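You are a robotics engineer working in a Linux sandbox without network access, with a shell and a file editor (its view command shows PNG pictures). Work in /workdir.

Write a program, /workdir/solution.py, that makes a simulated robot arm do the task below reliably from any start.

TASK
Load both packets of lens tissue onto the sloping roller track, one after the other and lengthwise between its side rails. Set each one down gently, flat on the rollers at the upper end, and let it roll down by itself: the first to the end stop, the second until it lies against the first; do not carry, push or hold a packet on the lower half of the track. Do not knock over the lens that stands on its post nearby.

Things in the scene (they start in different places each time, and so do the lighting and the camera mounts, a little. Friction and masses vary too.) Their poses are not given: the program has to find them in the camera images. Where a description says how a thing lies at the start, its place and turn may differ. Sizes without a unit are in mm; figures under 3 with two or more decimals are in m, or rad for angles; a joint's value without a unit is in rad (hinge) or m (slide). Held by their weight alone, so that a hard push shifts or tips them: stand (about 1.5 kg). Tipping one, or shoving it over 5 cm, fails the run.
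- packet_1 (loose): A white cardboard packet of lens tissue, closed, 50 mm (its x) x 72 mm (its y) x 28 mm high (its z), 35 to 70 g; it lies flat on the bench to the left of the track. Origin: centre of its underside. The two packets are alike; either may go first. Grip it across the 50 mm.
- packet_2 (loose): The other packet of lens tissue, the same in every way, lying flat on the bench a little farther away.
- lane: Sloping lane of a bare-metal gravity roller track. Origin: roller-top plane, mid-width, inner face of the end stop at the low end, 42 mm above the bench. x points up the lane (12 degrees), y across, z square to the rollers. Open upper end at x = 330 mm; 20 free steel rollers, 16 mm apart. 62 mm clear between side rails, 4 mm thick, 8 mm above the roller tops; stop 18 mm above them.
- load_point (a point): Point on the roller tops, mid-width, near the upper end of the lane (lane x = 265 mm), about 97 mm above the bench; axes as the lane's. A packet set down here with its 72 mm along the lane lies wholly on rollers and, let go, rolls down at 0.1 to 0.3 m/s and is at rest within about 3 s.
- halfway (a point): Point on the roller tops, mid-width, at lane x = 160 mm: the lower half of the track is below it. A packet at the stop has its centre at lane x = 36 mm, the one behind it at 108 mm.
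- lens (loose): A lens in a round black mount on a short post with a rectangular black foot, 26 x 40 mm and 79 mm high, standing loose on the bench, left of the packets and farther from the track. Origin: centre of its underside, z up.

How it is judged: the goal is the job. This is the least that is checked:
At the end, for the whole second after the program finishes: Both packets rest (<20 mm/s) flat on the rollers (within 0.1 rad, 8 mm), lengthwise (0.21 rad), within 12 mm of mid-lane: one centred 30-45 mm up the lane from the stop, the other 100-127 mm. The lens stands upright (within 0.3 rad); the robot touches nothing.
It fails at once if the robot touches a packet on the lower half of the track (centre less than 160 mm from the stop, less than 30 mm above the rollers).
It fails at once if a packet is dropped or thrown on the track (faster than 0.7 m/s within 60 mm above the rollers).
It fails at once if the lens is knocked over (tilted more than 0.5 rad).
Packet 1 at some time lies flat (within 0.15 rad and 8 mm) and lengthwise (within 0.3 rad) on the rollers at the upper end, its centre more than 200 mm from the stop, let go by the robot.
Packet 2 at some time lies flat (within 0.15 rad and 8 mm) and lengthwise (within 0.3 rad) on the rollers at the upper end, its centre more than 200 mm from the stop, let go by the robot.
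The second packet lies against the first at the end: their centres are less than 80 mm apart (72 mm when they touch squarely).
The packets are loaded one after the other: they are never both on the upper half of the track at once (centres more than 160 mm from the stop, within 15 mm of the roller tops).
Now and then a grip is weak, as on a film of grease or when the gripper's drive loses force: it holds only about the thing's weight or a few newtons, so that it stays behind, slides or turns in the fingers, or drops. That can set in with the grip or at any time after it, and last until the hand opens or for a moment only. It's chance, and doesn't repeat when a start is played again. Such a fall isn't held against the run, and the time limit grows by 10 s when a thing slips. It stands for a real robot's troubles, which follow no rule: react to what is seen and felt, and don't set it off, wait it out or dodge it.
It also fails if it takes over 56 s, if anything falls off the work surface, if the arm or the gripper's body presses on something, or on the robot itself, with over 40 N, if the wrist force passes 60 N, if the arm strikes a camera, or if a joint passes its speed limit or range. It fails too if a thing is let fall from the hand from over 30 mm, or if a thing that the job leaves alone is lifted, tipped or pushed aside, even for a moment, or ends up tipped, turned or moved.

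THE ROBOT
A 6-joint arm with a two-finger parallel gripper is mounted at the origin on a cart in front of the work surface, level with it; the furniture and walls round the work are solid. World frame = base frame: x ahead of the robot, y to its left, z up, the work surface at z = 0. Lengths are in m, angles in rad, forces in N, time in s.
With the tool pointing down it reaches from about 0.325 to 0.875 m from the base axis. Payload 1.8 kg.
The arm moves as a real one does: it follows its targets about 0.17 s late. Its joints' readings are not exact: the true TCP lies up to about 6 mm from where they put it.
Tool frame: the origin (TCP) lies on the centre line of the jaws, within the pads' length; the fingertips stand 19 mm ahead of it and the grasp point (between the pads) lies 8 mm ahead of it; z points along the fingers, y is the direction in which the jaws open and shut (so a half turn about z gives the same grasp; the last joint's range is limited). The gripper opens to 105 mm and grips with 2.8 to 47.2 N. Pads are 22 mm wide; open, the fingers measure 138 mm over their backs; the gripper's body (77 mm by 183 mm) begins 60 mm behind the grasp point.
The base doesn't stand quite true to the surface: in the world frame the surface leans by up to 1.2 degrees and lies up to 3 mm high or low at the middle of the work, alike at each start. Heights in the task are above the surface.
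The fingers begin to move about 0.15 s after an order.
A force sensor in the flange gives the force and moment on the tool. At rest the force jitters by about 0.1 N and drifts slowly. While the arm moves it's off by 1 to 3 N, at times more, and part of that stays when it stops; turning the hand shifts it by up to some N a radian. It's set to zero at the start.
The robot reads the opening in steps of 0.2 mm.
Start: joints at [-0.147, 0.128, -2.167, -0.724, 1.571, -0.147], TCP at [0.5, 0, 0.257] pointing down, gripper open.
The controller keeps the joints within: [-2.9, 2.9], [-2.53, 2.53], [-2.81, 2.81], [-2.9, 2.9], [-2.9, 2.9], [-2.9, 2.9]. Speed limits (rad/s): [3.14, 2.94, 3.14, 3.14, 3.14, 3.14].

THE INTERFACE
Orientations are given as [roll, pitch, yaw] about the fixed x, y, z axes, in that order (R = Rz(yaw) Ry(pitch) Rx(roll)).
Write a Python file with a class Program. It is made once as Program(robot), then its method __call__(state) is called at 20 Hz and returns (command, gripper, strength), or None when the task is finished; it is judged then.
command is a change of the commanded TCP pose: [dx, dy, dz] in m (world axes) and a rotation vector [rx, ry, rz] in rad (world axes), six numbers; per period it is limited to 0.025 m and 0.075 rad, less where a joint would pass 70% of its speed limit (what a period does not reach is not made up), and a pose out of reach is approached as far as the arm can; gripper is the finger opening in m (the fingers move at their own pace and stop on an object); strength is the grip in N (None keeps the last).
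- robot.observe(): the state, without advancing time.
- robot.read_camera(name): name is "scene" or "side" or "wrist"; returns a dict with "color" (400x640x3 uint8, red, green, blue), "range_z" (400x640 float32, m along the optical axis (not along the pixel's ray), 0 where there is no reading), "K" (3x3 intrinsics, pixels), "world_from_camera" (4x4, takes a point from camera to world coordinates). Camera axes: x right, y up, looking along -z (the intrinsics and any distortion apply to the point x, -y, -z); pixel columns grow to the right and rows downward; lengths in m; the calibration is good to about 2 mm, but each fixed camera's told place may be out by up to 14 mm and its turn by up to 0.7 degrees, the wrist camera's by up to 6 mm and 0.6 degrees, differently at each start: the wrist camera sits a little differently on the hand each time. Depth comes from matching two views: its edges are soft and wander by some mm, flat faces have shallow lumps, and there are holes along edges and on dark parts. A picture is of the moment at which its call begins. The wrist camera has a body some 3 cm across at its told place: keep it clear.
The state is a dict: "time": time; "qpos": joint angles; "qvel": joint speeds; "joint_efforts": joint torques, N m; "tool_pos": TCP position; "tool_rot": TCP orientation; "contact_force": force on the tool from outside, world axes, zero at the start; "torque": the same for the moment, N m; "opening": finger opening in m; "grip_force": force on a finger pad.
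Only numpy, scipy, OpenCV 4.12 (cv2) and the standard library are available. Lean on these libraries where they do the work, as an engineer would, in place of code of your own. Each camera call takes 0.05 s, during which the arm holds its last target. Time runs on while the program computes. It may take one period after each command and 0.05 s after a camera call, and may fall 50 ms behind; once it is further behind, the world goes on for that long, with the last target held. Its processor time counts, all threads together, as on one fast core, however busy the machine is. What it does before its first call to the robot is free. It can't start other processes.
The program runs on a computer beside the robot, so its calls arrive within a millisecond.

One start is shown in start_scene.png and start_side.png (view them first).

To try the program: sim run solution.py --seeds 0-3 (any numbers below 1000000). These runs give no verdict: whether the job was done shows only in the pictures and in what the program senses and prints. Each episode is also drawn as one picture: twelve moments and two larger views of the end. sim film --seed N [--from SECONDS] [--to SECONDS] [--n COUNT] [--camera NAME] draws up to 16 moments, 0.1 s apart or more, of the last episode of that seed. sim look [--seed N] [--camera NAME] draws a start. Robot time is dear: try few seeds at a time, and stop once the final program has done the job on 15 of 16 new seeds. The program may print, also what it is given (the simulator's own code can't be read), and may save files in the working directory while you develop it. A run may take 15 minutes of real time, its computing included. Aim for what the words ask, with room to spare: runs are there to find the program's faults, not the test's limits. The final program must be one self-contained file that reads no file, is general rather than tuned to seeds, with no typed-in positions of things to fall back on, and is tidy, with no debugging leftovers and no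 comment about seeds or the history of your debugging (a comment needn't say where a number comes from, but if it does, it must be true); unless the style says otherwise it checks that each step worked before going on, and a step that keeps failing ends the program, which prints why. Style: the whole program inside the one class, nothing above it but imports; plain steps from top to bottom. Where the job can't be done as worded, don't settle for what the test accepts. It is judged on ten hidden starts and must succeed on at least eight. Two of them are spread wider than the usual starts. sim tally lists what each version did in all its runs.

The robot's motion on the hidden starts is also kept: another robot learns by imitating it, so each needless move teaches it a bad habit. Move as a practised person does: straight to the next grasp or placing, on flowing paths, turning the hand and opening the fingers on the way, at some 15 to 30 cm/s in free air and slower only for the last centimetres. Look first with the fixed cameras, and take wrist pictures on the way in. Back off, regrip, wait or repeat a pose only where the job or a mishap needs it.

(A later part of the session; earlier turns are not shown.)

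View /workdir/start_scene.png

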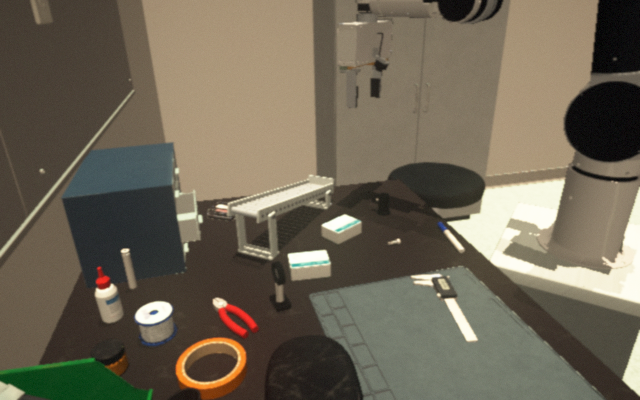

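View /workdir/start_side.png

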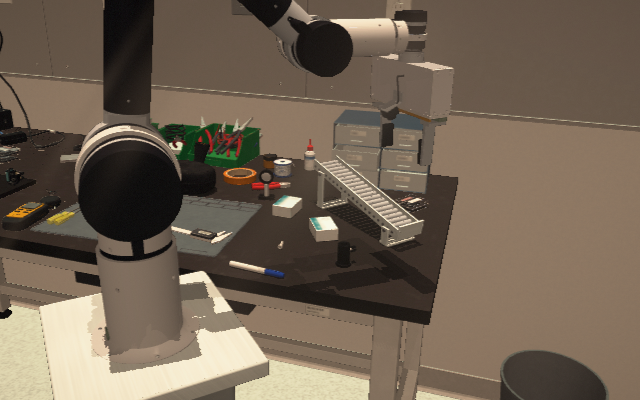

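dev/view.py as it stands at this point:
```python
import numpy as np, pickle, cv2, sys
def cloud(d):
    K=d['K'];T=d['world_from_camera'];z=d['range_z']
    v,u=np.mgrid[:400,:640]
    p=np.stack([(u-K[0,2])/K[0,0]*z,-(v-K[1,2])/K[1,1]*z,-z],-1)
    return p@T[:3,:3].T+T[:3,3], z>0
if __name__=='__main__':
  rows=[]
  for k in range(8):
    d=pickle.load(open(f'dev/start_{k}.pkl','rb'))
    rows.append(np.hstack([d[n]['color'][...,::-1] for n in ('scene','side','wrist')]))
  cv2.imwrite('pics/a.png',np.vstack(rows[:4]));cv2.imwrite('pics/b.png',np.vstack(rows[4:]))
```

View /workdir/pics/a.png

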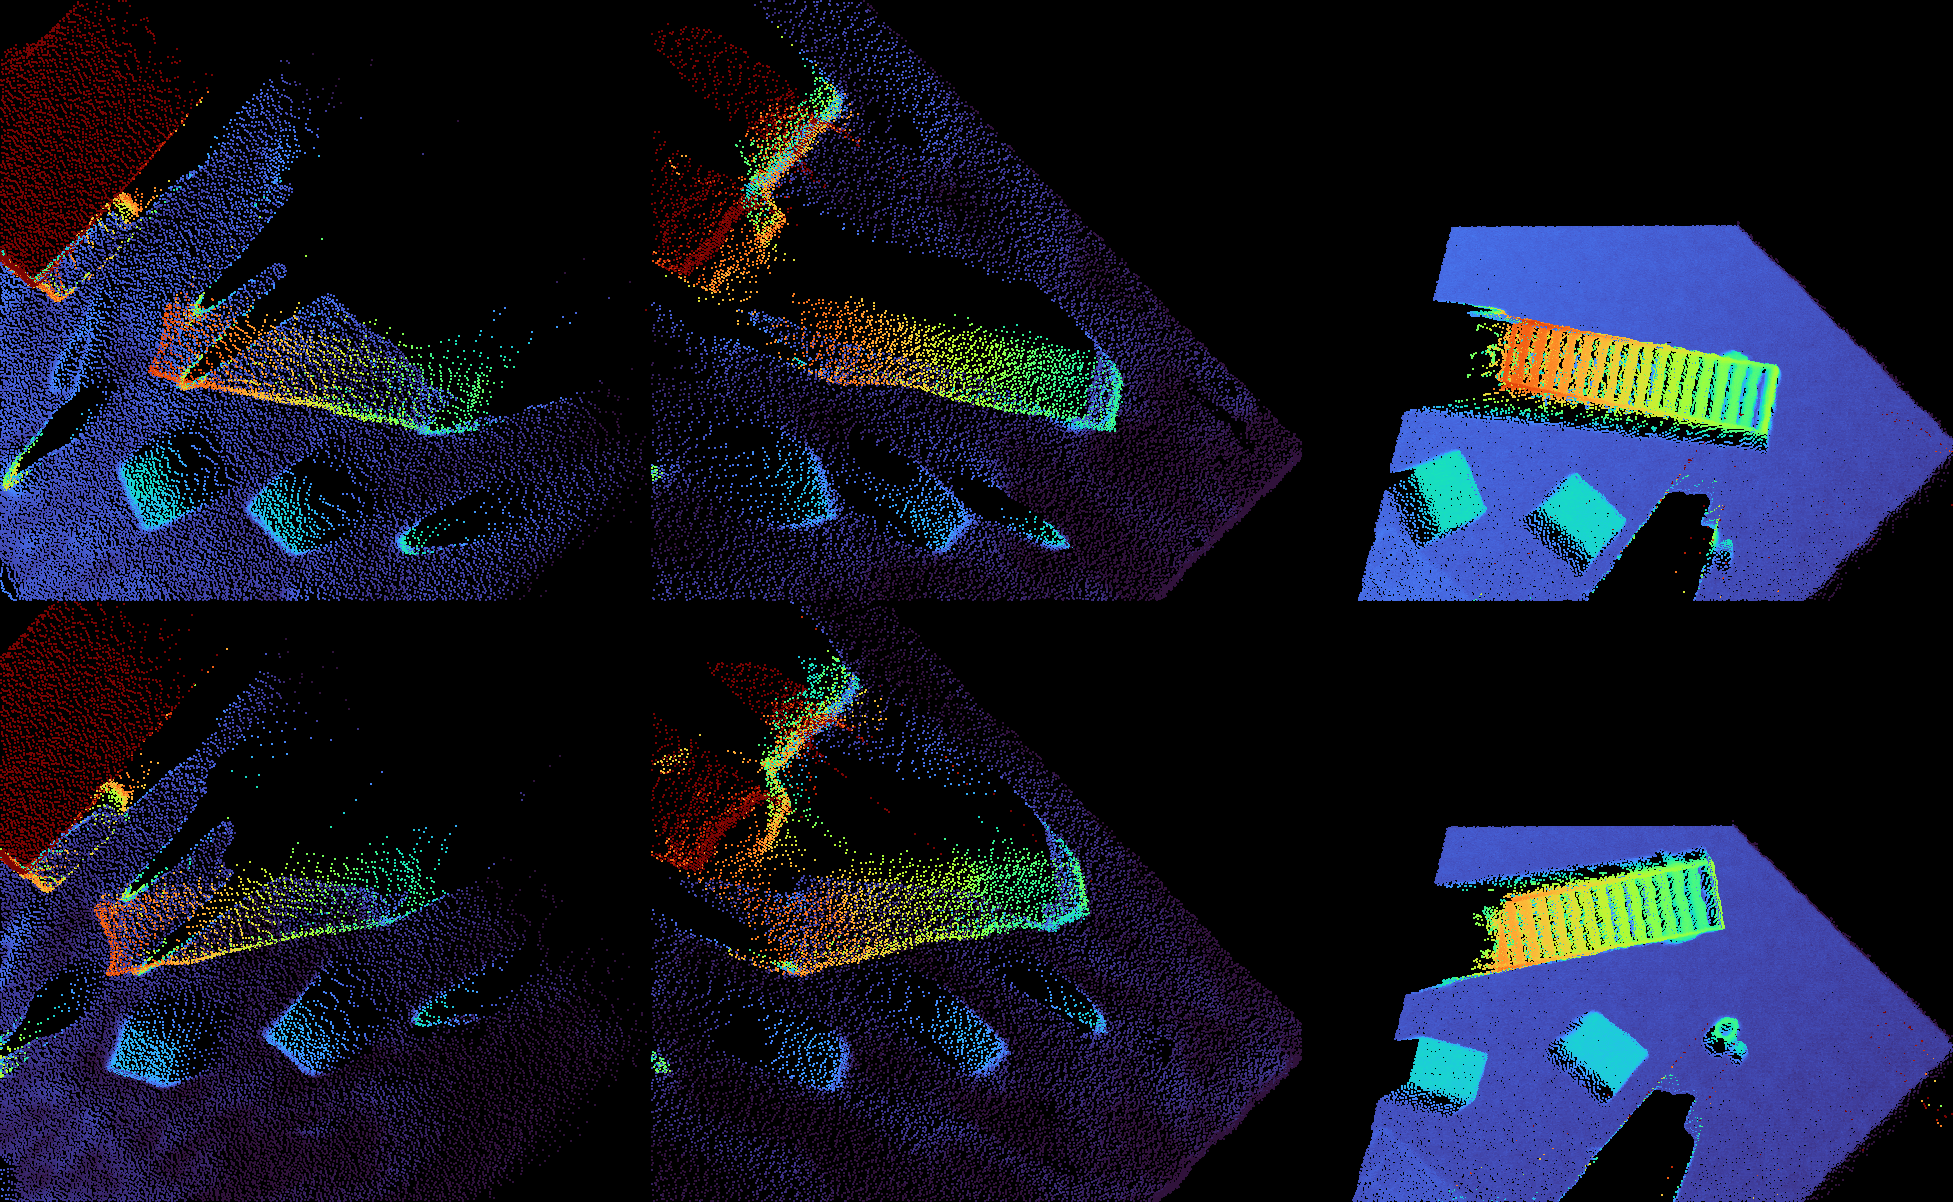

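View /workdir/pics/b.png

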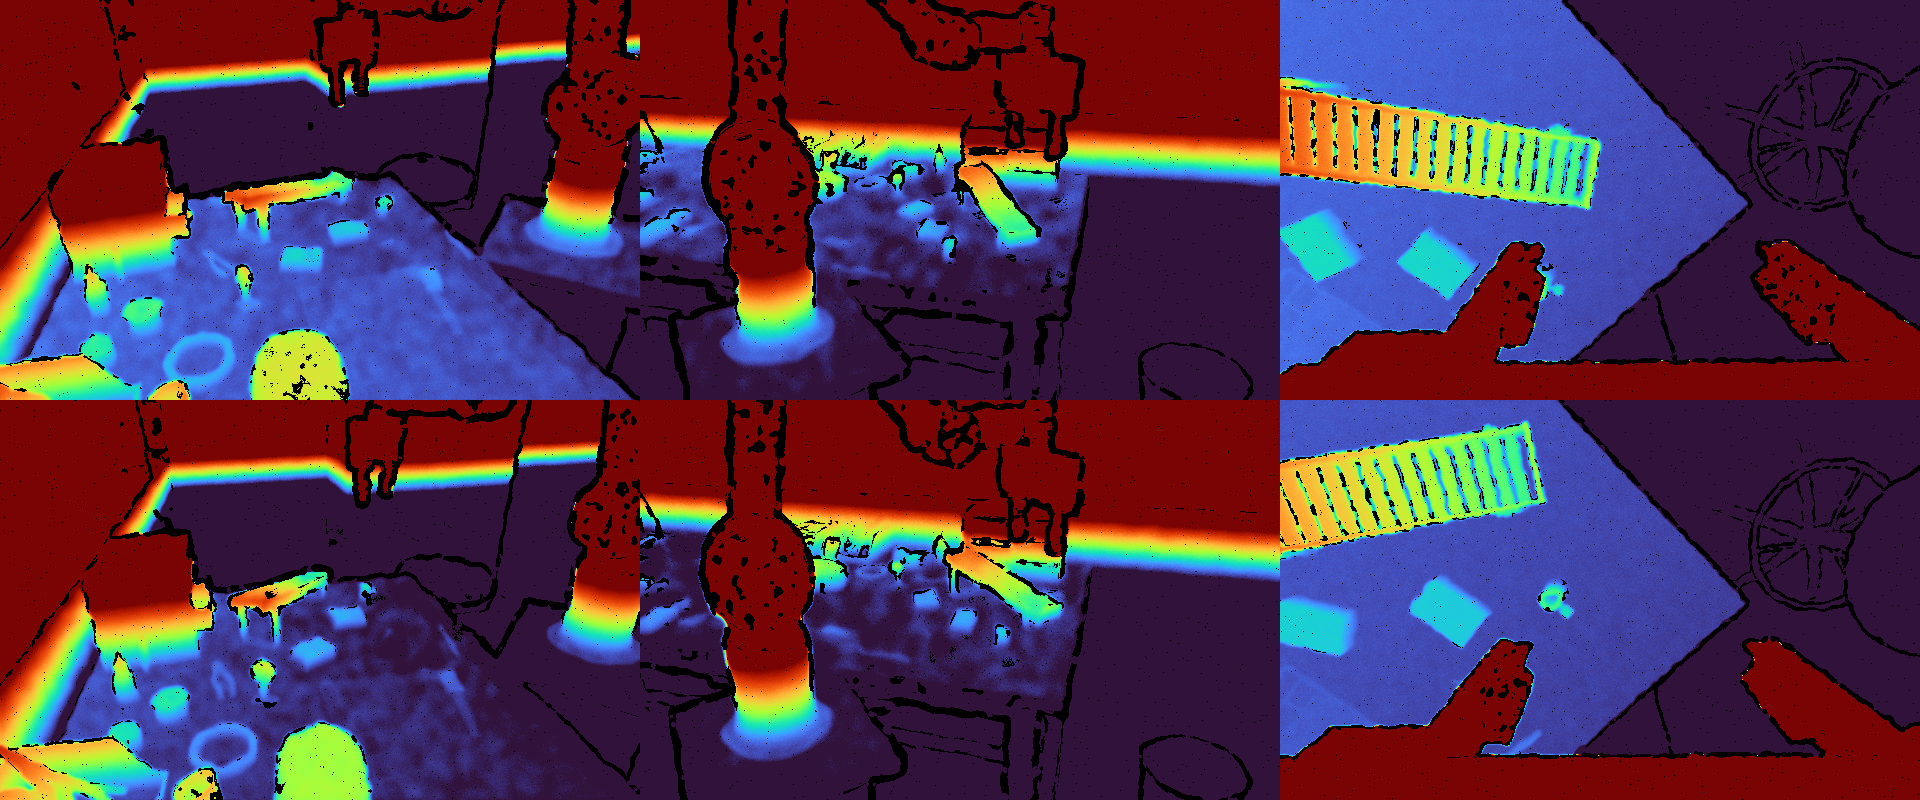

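```bash
cd /workdir; cat > dev/fing.py <<'E'
import numpy as np, pickle, cv2, sys
from view import cloud
from scipy.spatial.transform import Rotation as Ro
np.set_printoptions(precision=4,suppress=True)
rows=[]
for k in range(8):
    d=pickle.load(open(f'dev/start_{k}.pkl','rb'));st=d['st']
    R=Ro.from_euler('xyz',st['tool_rot']).as_matrix();t=st['tool_pos']
    T=d['wrist']['world_from_camera']
    print(k,(T[:3,3]-t)@R*1000,Ro.from_matrix(R.T@T[:3,:3]).as_euler('xyz',degrees=True),d['wrist']['K'][[0,0,1],[0,2,2]],st['opening'])
    P,ok=cloud(d['wrist']); Q=(P-t)@R; m=ok&(Q[...,2]<0.04); q=Q[m]*1000; c=d['wrist']['color'][m][:,::-1]
    ims=[]
    for a,b,ra,rb in ((1,2,(-100,100),(-80,40)),(0,2,(-50,50),(-80,40)),(1,0,(-100,100),(-60,60))):
        s=3.5
        im=np.full((int((rb[1]-rb[0])*s),int((ra[1]-ra[0])*s),3),(255,230,230),np.uint8)
        for g in range(-100,101,10):
            cv2.line(im,(int((g-ra[0])*s),0),(int((g-ra[0])*s),2000),(200,200,200) if g else (0,0,255));cv2.line(im,(0,int((g-rb[0])*s)),(2000,int((g-rb[0])*s)),(200,200,200) if g else (0,0,255))
        u=((q[:,a]-ra[0])*s).astype(int);v=((q[:,b]-rb[0])*s).astype(int);mm=(u>=0)&(u<im.shape[1])&(v>=0)&(v<im.shape[0])
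        im[v[mm],u[mm]]=c[mm];ims.append(im)
    rows.append(np.hstack(ims))
cv2.imwrite('pics/a.png',np.vstack(rows[:4]))
d=pickle.load(open(f'dev/start_0.pkl','rb'))
cv2.imwrite('pics/b.png',cv2.resize((255*(d['wrist']['color'][200:,:,::-1]/255.)**0.6).astype(np.uint8),None,fx=3,fy=3,interpolation=cv2.INTER_NEAREST))
E
python3 dev/fing.py
```

View /workdir/pics/a.png

View /workdir/pics/b.png

```text
0 [  70.9479  -21.5969 -135.2621] [164.6825   0.0265  89.907 ] [336.7264 322.0845 197.3756] 0.105324
1 [  70.9465  -21.567  -135.287 ] [164.6842   0.026   89.9059] [336.7264 322.0845 197.3756] 0.105324
2 [  70.9525  -21.5791 -135.2851] [164.6846   0.0285  89.9062] [336.7264 322.0845 197.3756] 0.105324
3 [  70.9508  -21.5873 -135.2815] [164.6838   0.027   89.9053] [336.7264 322.0845 197.3756] 0.105324
4 [  70.9522  -21.5863 -135.286 ] [164.685    0.0274  89.9062] [336.7264 322.0845 197.3756] 0.105324
5 [  70.9498  -21.5716 -135.2708] [164.6818   0.0271  89.9077] [336.7264 322.0845 197.3756] 0.105324
6 [  70.9525  -21.6004 -135.2706] [164.6831   0.0254  89.9035] [336.7264 322.0845 197.3756] 0.105324
7 [  70.9509  -21.5942 -135.2769] [164.6828   0.0271  89.9061] [336.7264 322.0845 197.3756] 0.105324
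```

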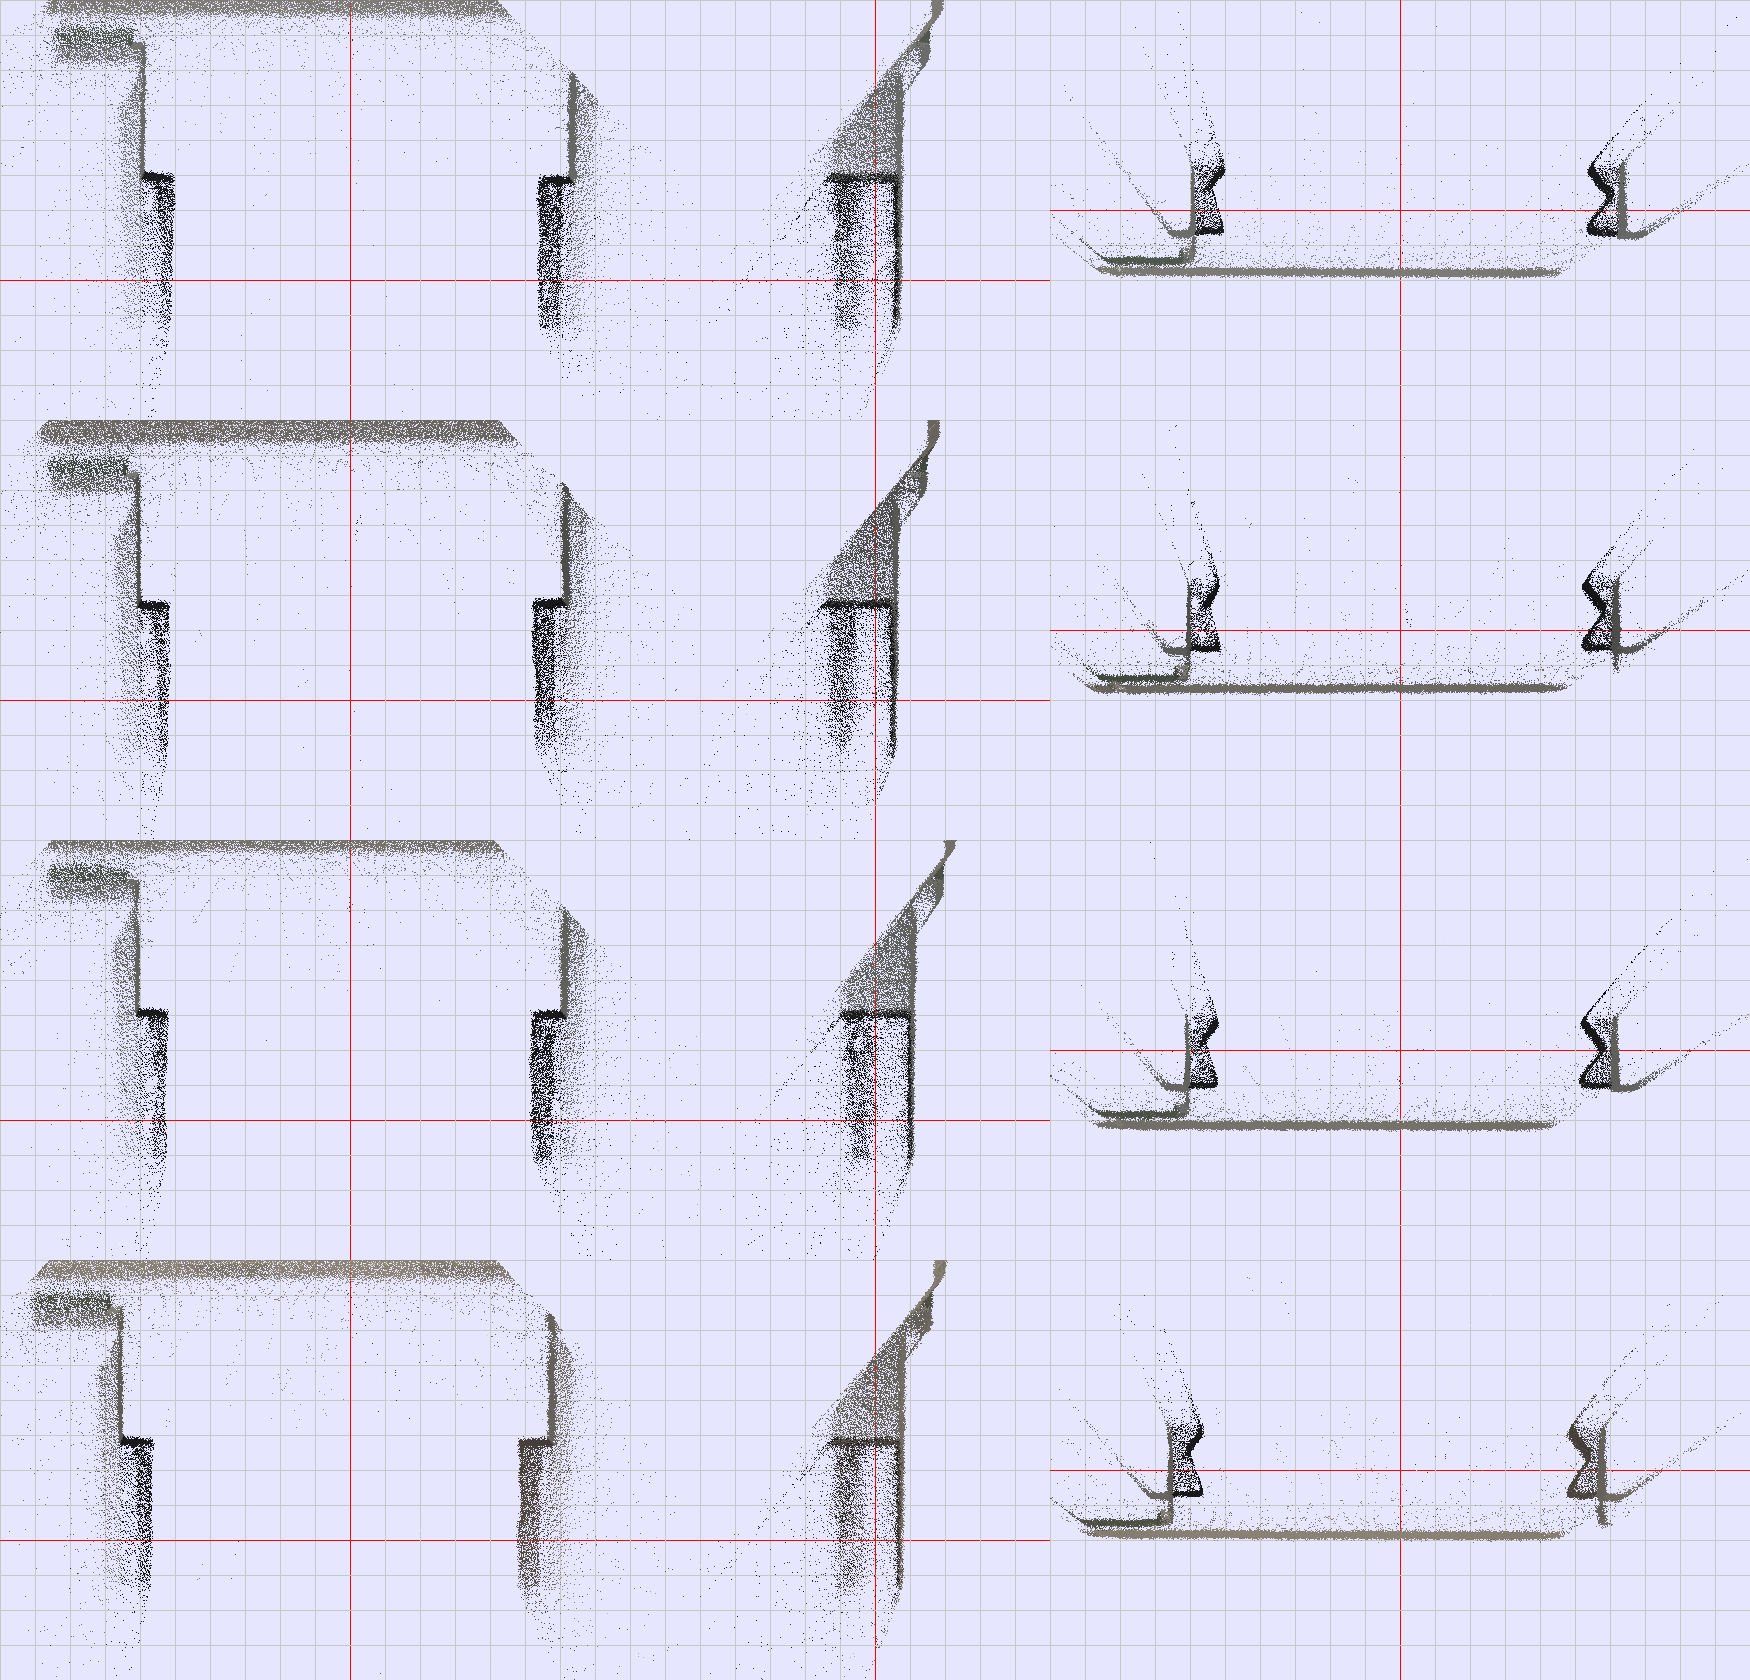

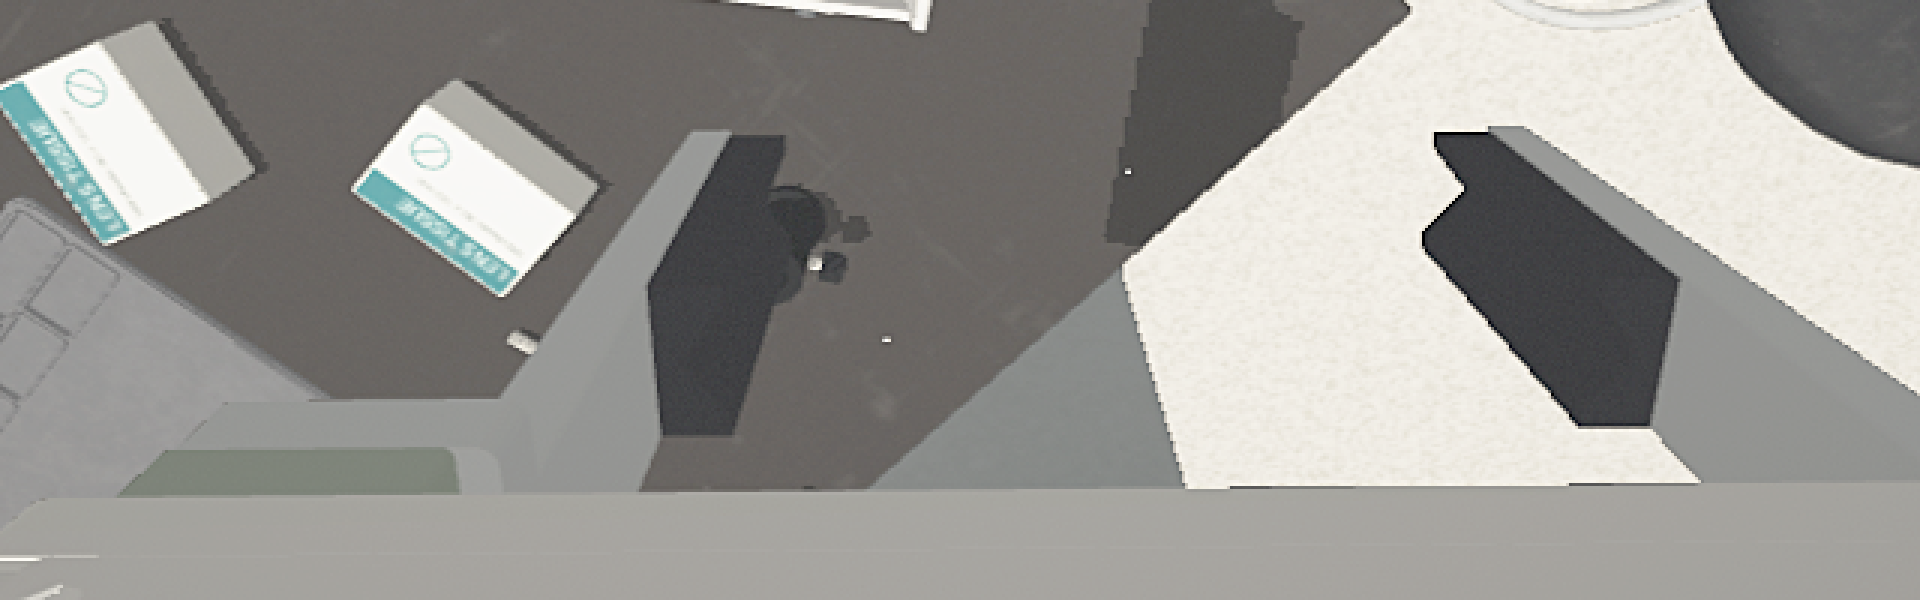

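```bash
cd /workdir; cat > dev/fing2.py <<'E'
import numpy as np, pickle, cv2, sys
from view import cloud
from scipy.spatial.transform import Rotation as Ro
np.set_printoptions(precision=2,suppress=True,linewidth=200)
def mode(a,w=1.0):
    h,e=np.histogram(a,np.arange(a.min()-1,a.max()+1,0.5));h=np.convolve(h,[1,2,1],'same');c=e[h.argmax()]+.25
    for _ in range(4): c=a[abs(a-c)<w].mean()
    return c
out=[]
for k in range(8):
    d=pickle.load(open(f'dev/start_{k}.pkl','rb'));st=d['st']
    R=Ro.from_euler('xyz',st['tool_rot']).as_matrix();t=st['tool_pos']
    P,ok=cloud(d['wrist']); Q=(P-t)@R; m=ok&(Q[...,2]<0.04); q=Q[m]*1000
    x,y,z=q.T
    r=[]
    for s in (-1,1):
        yi=mode(y[(s*y>45)&(s*y<75)&(z>-55)&(z<-38)])
        pad=(s*(yi-y)>1.5)&(s*(yi-y)<8)
        zi=mode(z[pad&(z>-42)&(z<-18)])
        xi=mode(x[pad&(z>zi+4)&(z<zi+35)&(x>0)])
        xb=np.percentile(x[(s*(yi-y)>3)&(s*(yi-y)<7)&(abs(z-zi)<1)],1)
        r+=[xi,xb,yi,zi]
    b=q[(z<-70)&(x>8)&(abs(y+20)<45)]
    A=np.c_[np.ones(len(b)),b[:,1],b[:,2]+80];w=np.ones(len(b),bool)
    for _ in range(5):
        c=np.linalg.lstsq(A[w],b[w,0],rcond=None)[0];w=abs(A@c-b[:,0])<1.5
    out.append(r+[c[0],np.degrees(c[1]),np.degrees(c[2])]);print(k,np.array(out[-1]))
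    # bench plane
    p=P[ok&(abs(P[...,2])<0.015)&(P[...,0]>0.35)];A=np.c_[p[:,:2]-[.5,.15],np.ones(len(p))];w=np.ones(len(p),bool)
    for _ in range(5):
        c=np.linalg.lstsq(A[w],p[w,2],rcond=None)[0];w=abs(A@c-p[:,2])<0.002
    print('   bench',np.degrees(c[:2]),c[2]*1000,(A@c-p[:,2])[w].std()*1000)
print(np.mean(out,0));print(np.std(out,0))
E
python3 dev/fing2.py
```

```text
0 [  6.14 -13.45 -59.2  -29.33   6.6  -12.6   63.56 -28.48  17.87   0.26  -2.7 ]
   bench [0.41 0.8 ] 3.9475524109792826 0.7979014624143402
1 [  5.25 -14.16 -60.48 -26.95   5.14 -14.98  61.59 -27.61  16.72  -0.15  -2.24]
   bench [0.55 0.04] 1.7856113933973965 0.8022579024541037
2 [ 10.09  -9.65 -60.81 -30.42  10.09  -9.29  61.46 -29.98  21.56   0.12  -1.78]
   bench [0.36 0.57] 5.615385762267667 0.7991321549942948
3 [  6.87 -13.32 -65.73 -27.93   7.22 -12.13  57.69 -27.78  18.61   0.27  -1.96]
   bench [0.38 0.45] 0.9532850921489568 0.7953506836607277
4 [ 10.26  -9.49 -61.64 -22.56  10.99  -8.38  61.55 -22.42  22.34   0.4   -0.56]
   bench [0.34 0.43] -4.061219948622717 0.8065543273792448
5 [ 13.87  -6.12 -60.18 -24.72  13.29  -6.04  62.89 -24.89  24.97  -0.14  -0.4 ]
   bench [0.54 0.28] -1.7118411872579877 0.8060649049106235
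6 [  9.2  -10.69 -59.51 -31.85   9.84  -9.84  63.2  -31.56  20.86   0.28  -2.76]
   bench [0.34 0.51] 6.198847075737917 0.7962101750977306
7 [  8.99 -10.63 -63.39 -28.66   9.99 -10.34  59.58 -28.89  21.18   0.44  -1.94]
   bench [0.18 0.2 ] 2.043319207613269 0.8001301930329228
[  8.83 -10.94 -61.37 -27.8    9.15 -10.45  61.44 -27.7   20.51   0.18  -1.79]
[2.58 2.49 2.06 2.83 2.47 2.59 1.85 2.69 2.5  0.21 0.83]
```

```bash
cd /workdir; cat > dev/per.py <<'E'
import numpy as np, pickle, cv2, time
from scipy.spatial.transform import Rotation as Ro
from view import cloud
np.set_printoptions(precision=3,suppress=True,linewidth=200)
SL=np.radians(12)
def bench(P,ok):
    p=P[::4,::4][ok[::4,::4]];r=np.hypot(p[:,0],p[:,1]);p=p[(abs(p[:,2])<0.035)&(r>0.3)&(r<0.9)&(p[:,0]>0.2)]
    A=np.c_[p[:,:2],np.ones(len(p))];c=np.array([0,0,np.median(p[:,2])])
    for tol in (0.015,0.008,0.004,0.003,0.003):
        w=abs(A@c-p[:,2])<tol;c=np.linalg.lstsq(A[w],p[w,2],rcond=None)[0]
    return c
def lane(P,h,ok):
    r=np.hypot(P[...,0],P[...,1]);m=ok&(h>0.036)&(h<0.125)&(r>0.25)&(r<1.0)
    p=np.c_[P[m][:,:2],h[m]];p=p[np.argsort(-p[:,2])]
    c=np.floor(p[:,:2]/0.008).astype(int);p=p[np.unique(c[:,0]*1000+c[:,1],return_index=True)[1]]
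    run=(p[:,2]-0.042)/np.tan(SL);best=(0,)
    for yaw in np.radians(np.arange(0,360,3)):
        cs,sn=np.cos(yaw),np.sin(yaw)
        a=((p[:,0]*cs+p[:,1]*sn-run+1.5)/0.01).astype(int);b=((p[:,1]*cs-p[:,0]*sn+1.5)/0.01).astype(int)
        v=np.bincount(a*300+b,minlength=90000).reshape(300,300).astype(np.float32)
        v=cv2.boxFilter(v,-1,(7,3),normalize=False);i,j=divmod(v.argmax(),300)
        if v[i,j]>best[0]:
            A,B=(i+.5)*.01-1.5,(j+.5)*.01-1.5;best=(v[i,j],A*cs-B*sn,A*sn+B*cs,np.degrees(yaw))
    return np.array(best)
def packets(d,P,h,ok):
    col=d['color'].astype(np.float32);r=np.hypot(P[...,0],P[...,1])
    dark=np.median(col[...,1][ok&(abs(h)<0.004)&(r<.9)&(r>.3)])
    m=ok&(h>0.014)&(h<0.04)&(r>0.25)&(r<0.95)&(col[...,1]>dark+45)
    teal=(np.minimum(col[...,1],col[...,2]*1.15)>1.15*col[...,0])&(col[...,1]>0.92*col[...,2])
    m=cv2.morphologyEx(m.astype(np.uint8),cv2.MORPH_CLOSE,np.ones((3,3)))
    n,lab,stt,_=cv2.connectedComponentsWithStats(m);out=[]
    eye=d['world_from_camera'][:3,3]
    for i in range(1,n):
        if stt[i,4]<80: continue
        w=(lab==i)&ok;p=P[w];hh=h[w]
        top=p+(eye-p)*((0.028-hh)/(eye[2]-p[:,2]))[:,None]
        (cx,cy),(a,b),an=cv2.minAreaRect((top[:,:2]*1000).astype(np.float32))
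        if a<b:a,b,an=b,a,an+90
        if a>35 and b>25: out.append([cx,cy,a,b,an%180,np.percentile(hh,80)*1000,teal[w].mean(),np.median(col[w][:,1]),dark])
    return np.array(out)
if __name__=='__main__':
  for k in range(8):
    D=pickle.load(open(f'dev/start_{k}.pkl','rb'));print('---',k)
    for n in ('scene','side','wrist'):
        t=time.time();d=D[n];P,ok=cloud(d);c=bench(P,ok);h=P[...,2]-P[...,:2]@c[:2]-c[2]
        print(n,c,lane(P,h,ok),round(time.time()-t,3));print(packets(d,P,h,ok).round(2))
E
python3 dev/per.py
```

```text
--- 0
scene [ 0.004  0.012 -0.003] [268.      0.491   0.024  78.   ] 0.044
[[479.44  47.92 115.85  50.03  91.91  35.     0.   157.    59.  ]
 [377.67 223.02  79.31  70.53  45.27  27.35   0.17 214.5   59.  ]
 [403.59 357.99  73.98  72.49 118.21  28.01   0.16 225.    59.  ]
 [616.02 620.79  57.79  32.18 146.27  32.3    0.   175.    59.  ]
 [531.25 605.32  84.54  54.85 134.17  39.04   0.   183.    59.  ]
 [389.17 626.51  86.94  86.34  12.09  18.25   0.   132.    59.  ]]
side [ 0.011  0.015 -0.013] [223.      0.508   0.046  81.   ] 0.033
[[ 637.14  642.74  147.83   32.52   64.87   34.69    0.    157.     51.  ]
 [ 520.29  608.01  122.53   38.62   65.11   35.05    0.    148.     51.  ]
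 [ 751.35  351.4   152.67  112.82  146.72   35.68    0.    143.     51.  ]
 [ 403.27  333.01   93.8    73.43   21.81   28.22    0.12  176.     51.  ]
 [-149.1   565.44   81.86   46.47   53.03   30.74    0.    121.     51.  ]
 [ 380.34  202.78  103.6    60.13   49.58   27.02    0.18  175.     51.  ]
 [ -80.92  491.78   44.53   28.96   55.16   17.75    0.    182.     51.  ]
 [ 516.26   73.56  114.98   87.9    57.84   36.12    0.    151.     51.  ]]
wrist [ 0.006  0.015 -0.001] [224.      0.507   0.036  81.   ] 0.034
[[413.48 346.14  71.24  65.25  23.29  27.89   0.22 235.    56.  ]
 [389.95 214.95  72.3   60.24  47.54  28.14   0.23 243.    56.  ]]
--- 1
scene [ 0.013  0.013 -0.02 ] [254.      0.523   0.078  78.   ] 0.03
[[487.13 112.59 119.19  52.36  75.17  37.45   0.   138.    45.  ]
 [395.19 250.7   75.19  74.67  11.48  26.42   0.16 243.    45.  ]
 [419.19 385.44  72.85  72.12  33.42  28.52   0.19 245.    45.  ]
 [632.36 628.    91.4   29.12 156.66  33.77   0.   212.    45.  ]
 [529.88 622.04  84.91  54.35 140.45  39.3    0.   230.    45.  ]
 [390.07 643.12  88.15  87.71 151.39  18.59   0.   132.    45.  ]
 [460.41 748.09 117.04  30.61  27.77  35.59   0.99 108.    45.  ]]
side [ 0.018  0.015 -0.001] [226.      0.555   0.065  90.   ] 0.028
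[[ 640.76  647.65  136.27   31.03   63.06   35.43    0.01  153.5    49.  ]
 [ 516.12  568.49  202.91   50.13   67.65   34.23    0.    152.5    49.  ]
 [ 767.13  364.2   171.07  111.48  152.06   35.96    0.    157.     49.  ]
 [ 425.32  356.79   96.42   63.71   31.41   26.42    0.16  202.     49.  ]
 [-137.49  555.99   80.55   44.14   56.25   25.94    0.    117.     49.  ]
 [ 405.84  218.11   88.64   81.83   11.34   26.63    0.11  197.5    49.  ]
 [ 540.63  112.51  135.72   90.72   63.99   37.02    0.    142.     49.  ]]
wrist [ 0.008  0.002 -0.002] [208.      0.512   0.066  81.   ] 0.03
[[427.67 356.38  70.84  63.96  33.12  27.78   0.19 241.    54.  ]
 [403.6  224.52  76.06  56.96  10.36  28.     0.22 244.    54.  ]]
--- 2
scene [ 0.014 -0.003 -0.002] [289.      0.585   0.016  93.   ] 0.033
[[442.56 162.02  79.02  66.3  122.24  28.46   0.17 217.    49.  ]
 [440.97 336.26  81.45  66.74  66.5   26.45   0.17 219.    49.  ]
 [623.11 634.57  48.94  29.92 152.73  31.87   0.01 151.    49.  ]
 [538.31 618.34  84.82  53.09 137.7   39.45   0.   190.    49.  ]
 [398.51 638.99  87.97  86.67 170.56  18.41   0.   139.    49.  ]]
side [ 0.014 -0.    -0.013] [244.      0.584   0.026  93.   ] 0.034
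[[ 638.84  624.22  143.88   30.28   61.88   33.05    0.    148.     53.  ]
 [ 784.57  333.67  178.96  137.48   61.78   36.37    0.    132.     53.  ]
 [ 440.24  299.61  102.91   45.84   62.45   25.27    0.15  230.     53.  ]
 [-135.22  551.24   82.85   44.74   49.83   27.16    0.    122.     53.  ]
 [ 440.39  126.86   96.03   60.28   24.29   27.42    0.1   212.     53.  ]
 [ 581.08   34.46  111.89   62.7   165.74   35.8     0.    120.     53.  ]]
wrist [0.005 0.011 0.001] [232.      0.575   0.025  90.   ] 0.031
[[444.14 142.37  66.24  55.74  27.39  28.42   0.25 245.    57.  ]
 [443.67 313.3   78.6   58.18  64.74  28.11   0.21 237.    57.  ]]
--- 3
scene [ 0.012  0.011 -0.014] [264.      0.623   0.076 102.   ] 0.031
[[458.07 203.88  80.32  72.97 137.23  27.58   0.11 242.    62.  ]
 [442.13 361.14  80.8   71.01  73.04  27.88   0.14 246.    62.  ]
 [636.91 623.67  74.84  30.18 150.49  34.6    0.02 216.    62.  ]
 [541.51 611.87  85.33  54.51 138.52  39.44   0.   227.5   62.  ]
 [402.25 634.49  88.95  88.55 157.91  18.53   0.   172.    62.  ]
 [466.55 736.8  118.75  40.53  17.03  35.51   0.99 117.    62.  ]]
side [ 0.012  0.005 -0.013] [222.      0.623   0.076 102.   ] 0.029
[[ 532.39  603.92  120.21   45.63   58.9    36.91    0.    169.     52.  ]
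 [ 781.33  341.09  131.28  129.11   58.9    37.11    0.    170.     52.  ]
 [ 437.3   328.07  102.64   57.41   74.04   24.46    0.1   212.     52.  ]
 [ 614.45  105.63  115.6   112.39  149.41   36.75    0.    143.     52.  ]
 [-137.62  553.51   84.27   45.76   52.33   28.54    0.    123.     52.  ]
 [ 454.57  167.73  103.56   49.48   50.29   27.5     0.15  203.     52.  ]]
wrist [ 0.005  0.009 -0.003] [193.      0.611   0.084 102.   ] 0.03
[[454.7  194.97  72.5   58.38  49.98  28.51   0.23 239.    56.  ]
 [435.38 349.07  76.67  57.78  75.02  28.3    0.21 233.    56.  ]]
--- 4
scene [0.006 0.002 0.002] [273.      0.536  -0.021  84.   ] 0.031
[[411.95 167.7   73.52  72.6  106.65  26.12   0.18 225.    54.  ]
 [430.44 321.33  75.6   72.69  46.79  29.2    0.18 227.    54.  ]
 [621.42 628.98  54.1   30.75 155.08  32.65   0.   160.    54.  ]
 [535.58 614.1   86.41  51.72 138.56  39.79   0.   168.5   54.  ]
 [394.86 636.11  85.57  85.11 127.56  18.25   0.   145.    54.  ]]
side [ 0.004  0.01  -0.008] [238.      0.526  -0.02   84.   ] 0.028
[[ 615.77  614.77  148.31   27.31   62.31   33.29    0.01  156.     55.  ]
 [ 522.29  603.26  103.06   43.32   65.95   30.82    0.    137.     55.  ]
 [ 752.59  328.78  132.88  125.58   53.45   35.56    0.    144.     55.  ]
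 [ 427.21  294.14   98.41   58.77   53.95   24.96    0.11  199.5    55.  ]
 [-150.4   556.87   85.03   44.01   51.56   28.03    0.    114.     55.  ]
 [ 406.17  135.9   100.51   81.51   91.18   31.01    0.15  175.     55.  ]
 [ 519.09    1.13   91.23   63.57  150.48   36.17    0.    139.     55.  ]]
wrist [ 0.005  0.008 -0.008] [260.      0.527  -0.01   84.   ] 0.03
[[437.77 308.77  74.35  60.77  51.6   28.24   0.21 244.    63.  ]
 [422.56 154.46  62.74  58.5   19.43  28.47   0.28 244.    63.  ]]
--- 5
scene [ 0.006 -0.001  0.005] [239.      0.534   0.082  81.   ] 0.031
[[515.31  97.92 140.09  57.1   86.16  35.6    0.   136.5   65.  ]
 [413.79 223.22  78.05  75.   105.3   28.74   0.11 249.    65.  ]
 [407.76 376.4   73.8   69.55  43.    26.78   0.16 250.    65.  ]
 [627.27 630.97  57.44  30.55 154.04  33.04   0.   162.    65.  ]
 [542.28 614.77  88.69  54.69 139.03  39.06   0.   217.    65.  ]
 [401.67 634.87  86.03  85.6  105.07  18.06   0.   192.    65.  ]]
side [0.014 0.019 0.003] [196.      0.535   0.075  90.   ] 0.029
[[ 516.65  592.2   110.86   41.14   74.62   28.43    0.    113.5    49.  ]
 [ 736.47  358.69  172.83  101.21  140.05   35.72    0.    123.     49.  ]
 [ 386.59  335.52   92.98   48.02   47.94   23.28    0.05  230.5    49.  ]
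 [-153.46  538.84   78.89   45.41   54.44   22.98    0.    114.     49.  ]
 [ 391.36  181.63   86.83   82.07  111.52   25.17    0.09  153.     49.  ]
 [ 541.64   86.9   120.49   38.99   17.7    36.44    0.     99.     49.  ]]
wrist [ 0.009  0.005 -0.007] [196.      0.53    0.077  87.   ] 0.03
[[416.19 205.8   76.95  57.26  11.87  28.34   0.22 245.    62.  ]
 [409.28 360.22  76.41  57.96  45.54  28.18   0.23 244.    62.  ]]
--- 6
scene [0.015 0.005 0.004] [300.      0.549   0.066  87.   ] 0.03
[[523.39  88.74 108.55  38.21  90.6   36.18   0.   143.    56.  ]
 [415.23 255.65  70.38  70.   119.89  29.11   0.17 232.    56.  ]
 [436.09 387.82  88.72  65.18  86.11  27.62   0.18 226.    56.  ]
 [628.75 635.26  60.88  29.07 158.32  32.34   0.   182.    56.  ]
 [540.43 618.7   83.43  52.5  153.77  39.11   0.   214.    56.  ]
 [401.05 640.39  88.87  84.21  98.76  18.89   0.   143.    56.  ]]
side [0.017 0.008 0.001] [249.      0.549   0.066  87.   ] 0.029
[[ 631.78  619.02  161.91   30.49   61.67   36.17    0.    172.     48.  ]
 [ 530.99  599.94  141.55   50.55   63.91   34.59    0.    167.     48.  ]
 [ 775.65  353.01  179.78  132.01  158.83   36.06    0.    158.     48.  ]
 [ 446.72  398.75  193.9    51.79   73.37   27.38    0.17  195.     48.  ]
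 [-134.5   554.97   86.84   44.5    53.5    25.8     0.    119.     48.  ]
 [ 409.51  225.37   94.27   61.34   32.08   25.85    0.15  196.     48.  ]
 [ 554.29   87.38  119.25   62.36  172.34   36.26    0.    144.     48.  ]]
wrist [0.004 0.01  0.003] [209.      0.529   0.067  87.   ] 0.03
[[545.28  86.83  73.12  30.12 153.5   36.69   0.   185.    58.  ]
 [429.25 353.33  63.43  58.75  78.1   27.86   0.2  241.    58.  ]
 [410.05 230.42  71.6   60.37  32.88  28.07   0.23 243.    58.  ]]
--- 7
scene [ 0.005  0.007 -0.009] [287.      0.542   0.039  84.   ] 0.03
[[525.3   63.44 111.35  36.2  105.63  37.54   0.   129.    64.  ]
 [408.79 208.94  82.73  72.82  58.81  26.63   0.14 235.    64.  ]
 [438.09 368.56  75.67  74.76  42.8   27.29   0.16 242.    64.  ]
 [617.07 627.6   64.79  29.68 153.35  32.24   0.   152.    64.  ]
 [526.3  613.76  86.25  55.1  144.4   39.51   0.   146.    64.  ]
 [388.23 637.03  88.86  85.61   3.34  18.58   0.   168.    64.  ]]
side [ 0.011  0.007 -0.002] [259.      0.544   0.058  84.   ] 0.028
[[ 773.36  358.06  139.79  134.09  155.67   35.3     0.    120.     52.  ]
 [ 428.6   344.27   89.52   55.76   42.23   24.62    0.12  212.5    52.  ]
 [-156.59  549.87   73.53   35.63   48.89   21.26    0.    145.5    52.  ]
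 [ 400.88  177.75  113.65   50.48   61.64   29.69    0.17  224.5    52.  ]
 [ 548.58   67.91  104.32   58.29  162.72   36.5     0.    107.     52.  ]]
wrist [0.002 0.004 0.   ] [217.      0.558   0.046  87.   ] 0.03
[[449.79 354.23  75.22  62.01  43.18  28.17   0.17 243.    57.  ]
 [422.44 190.52  72.61  58.81  57.99  28.51   0.23 245.    57.  ]]
```

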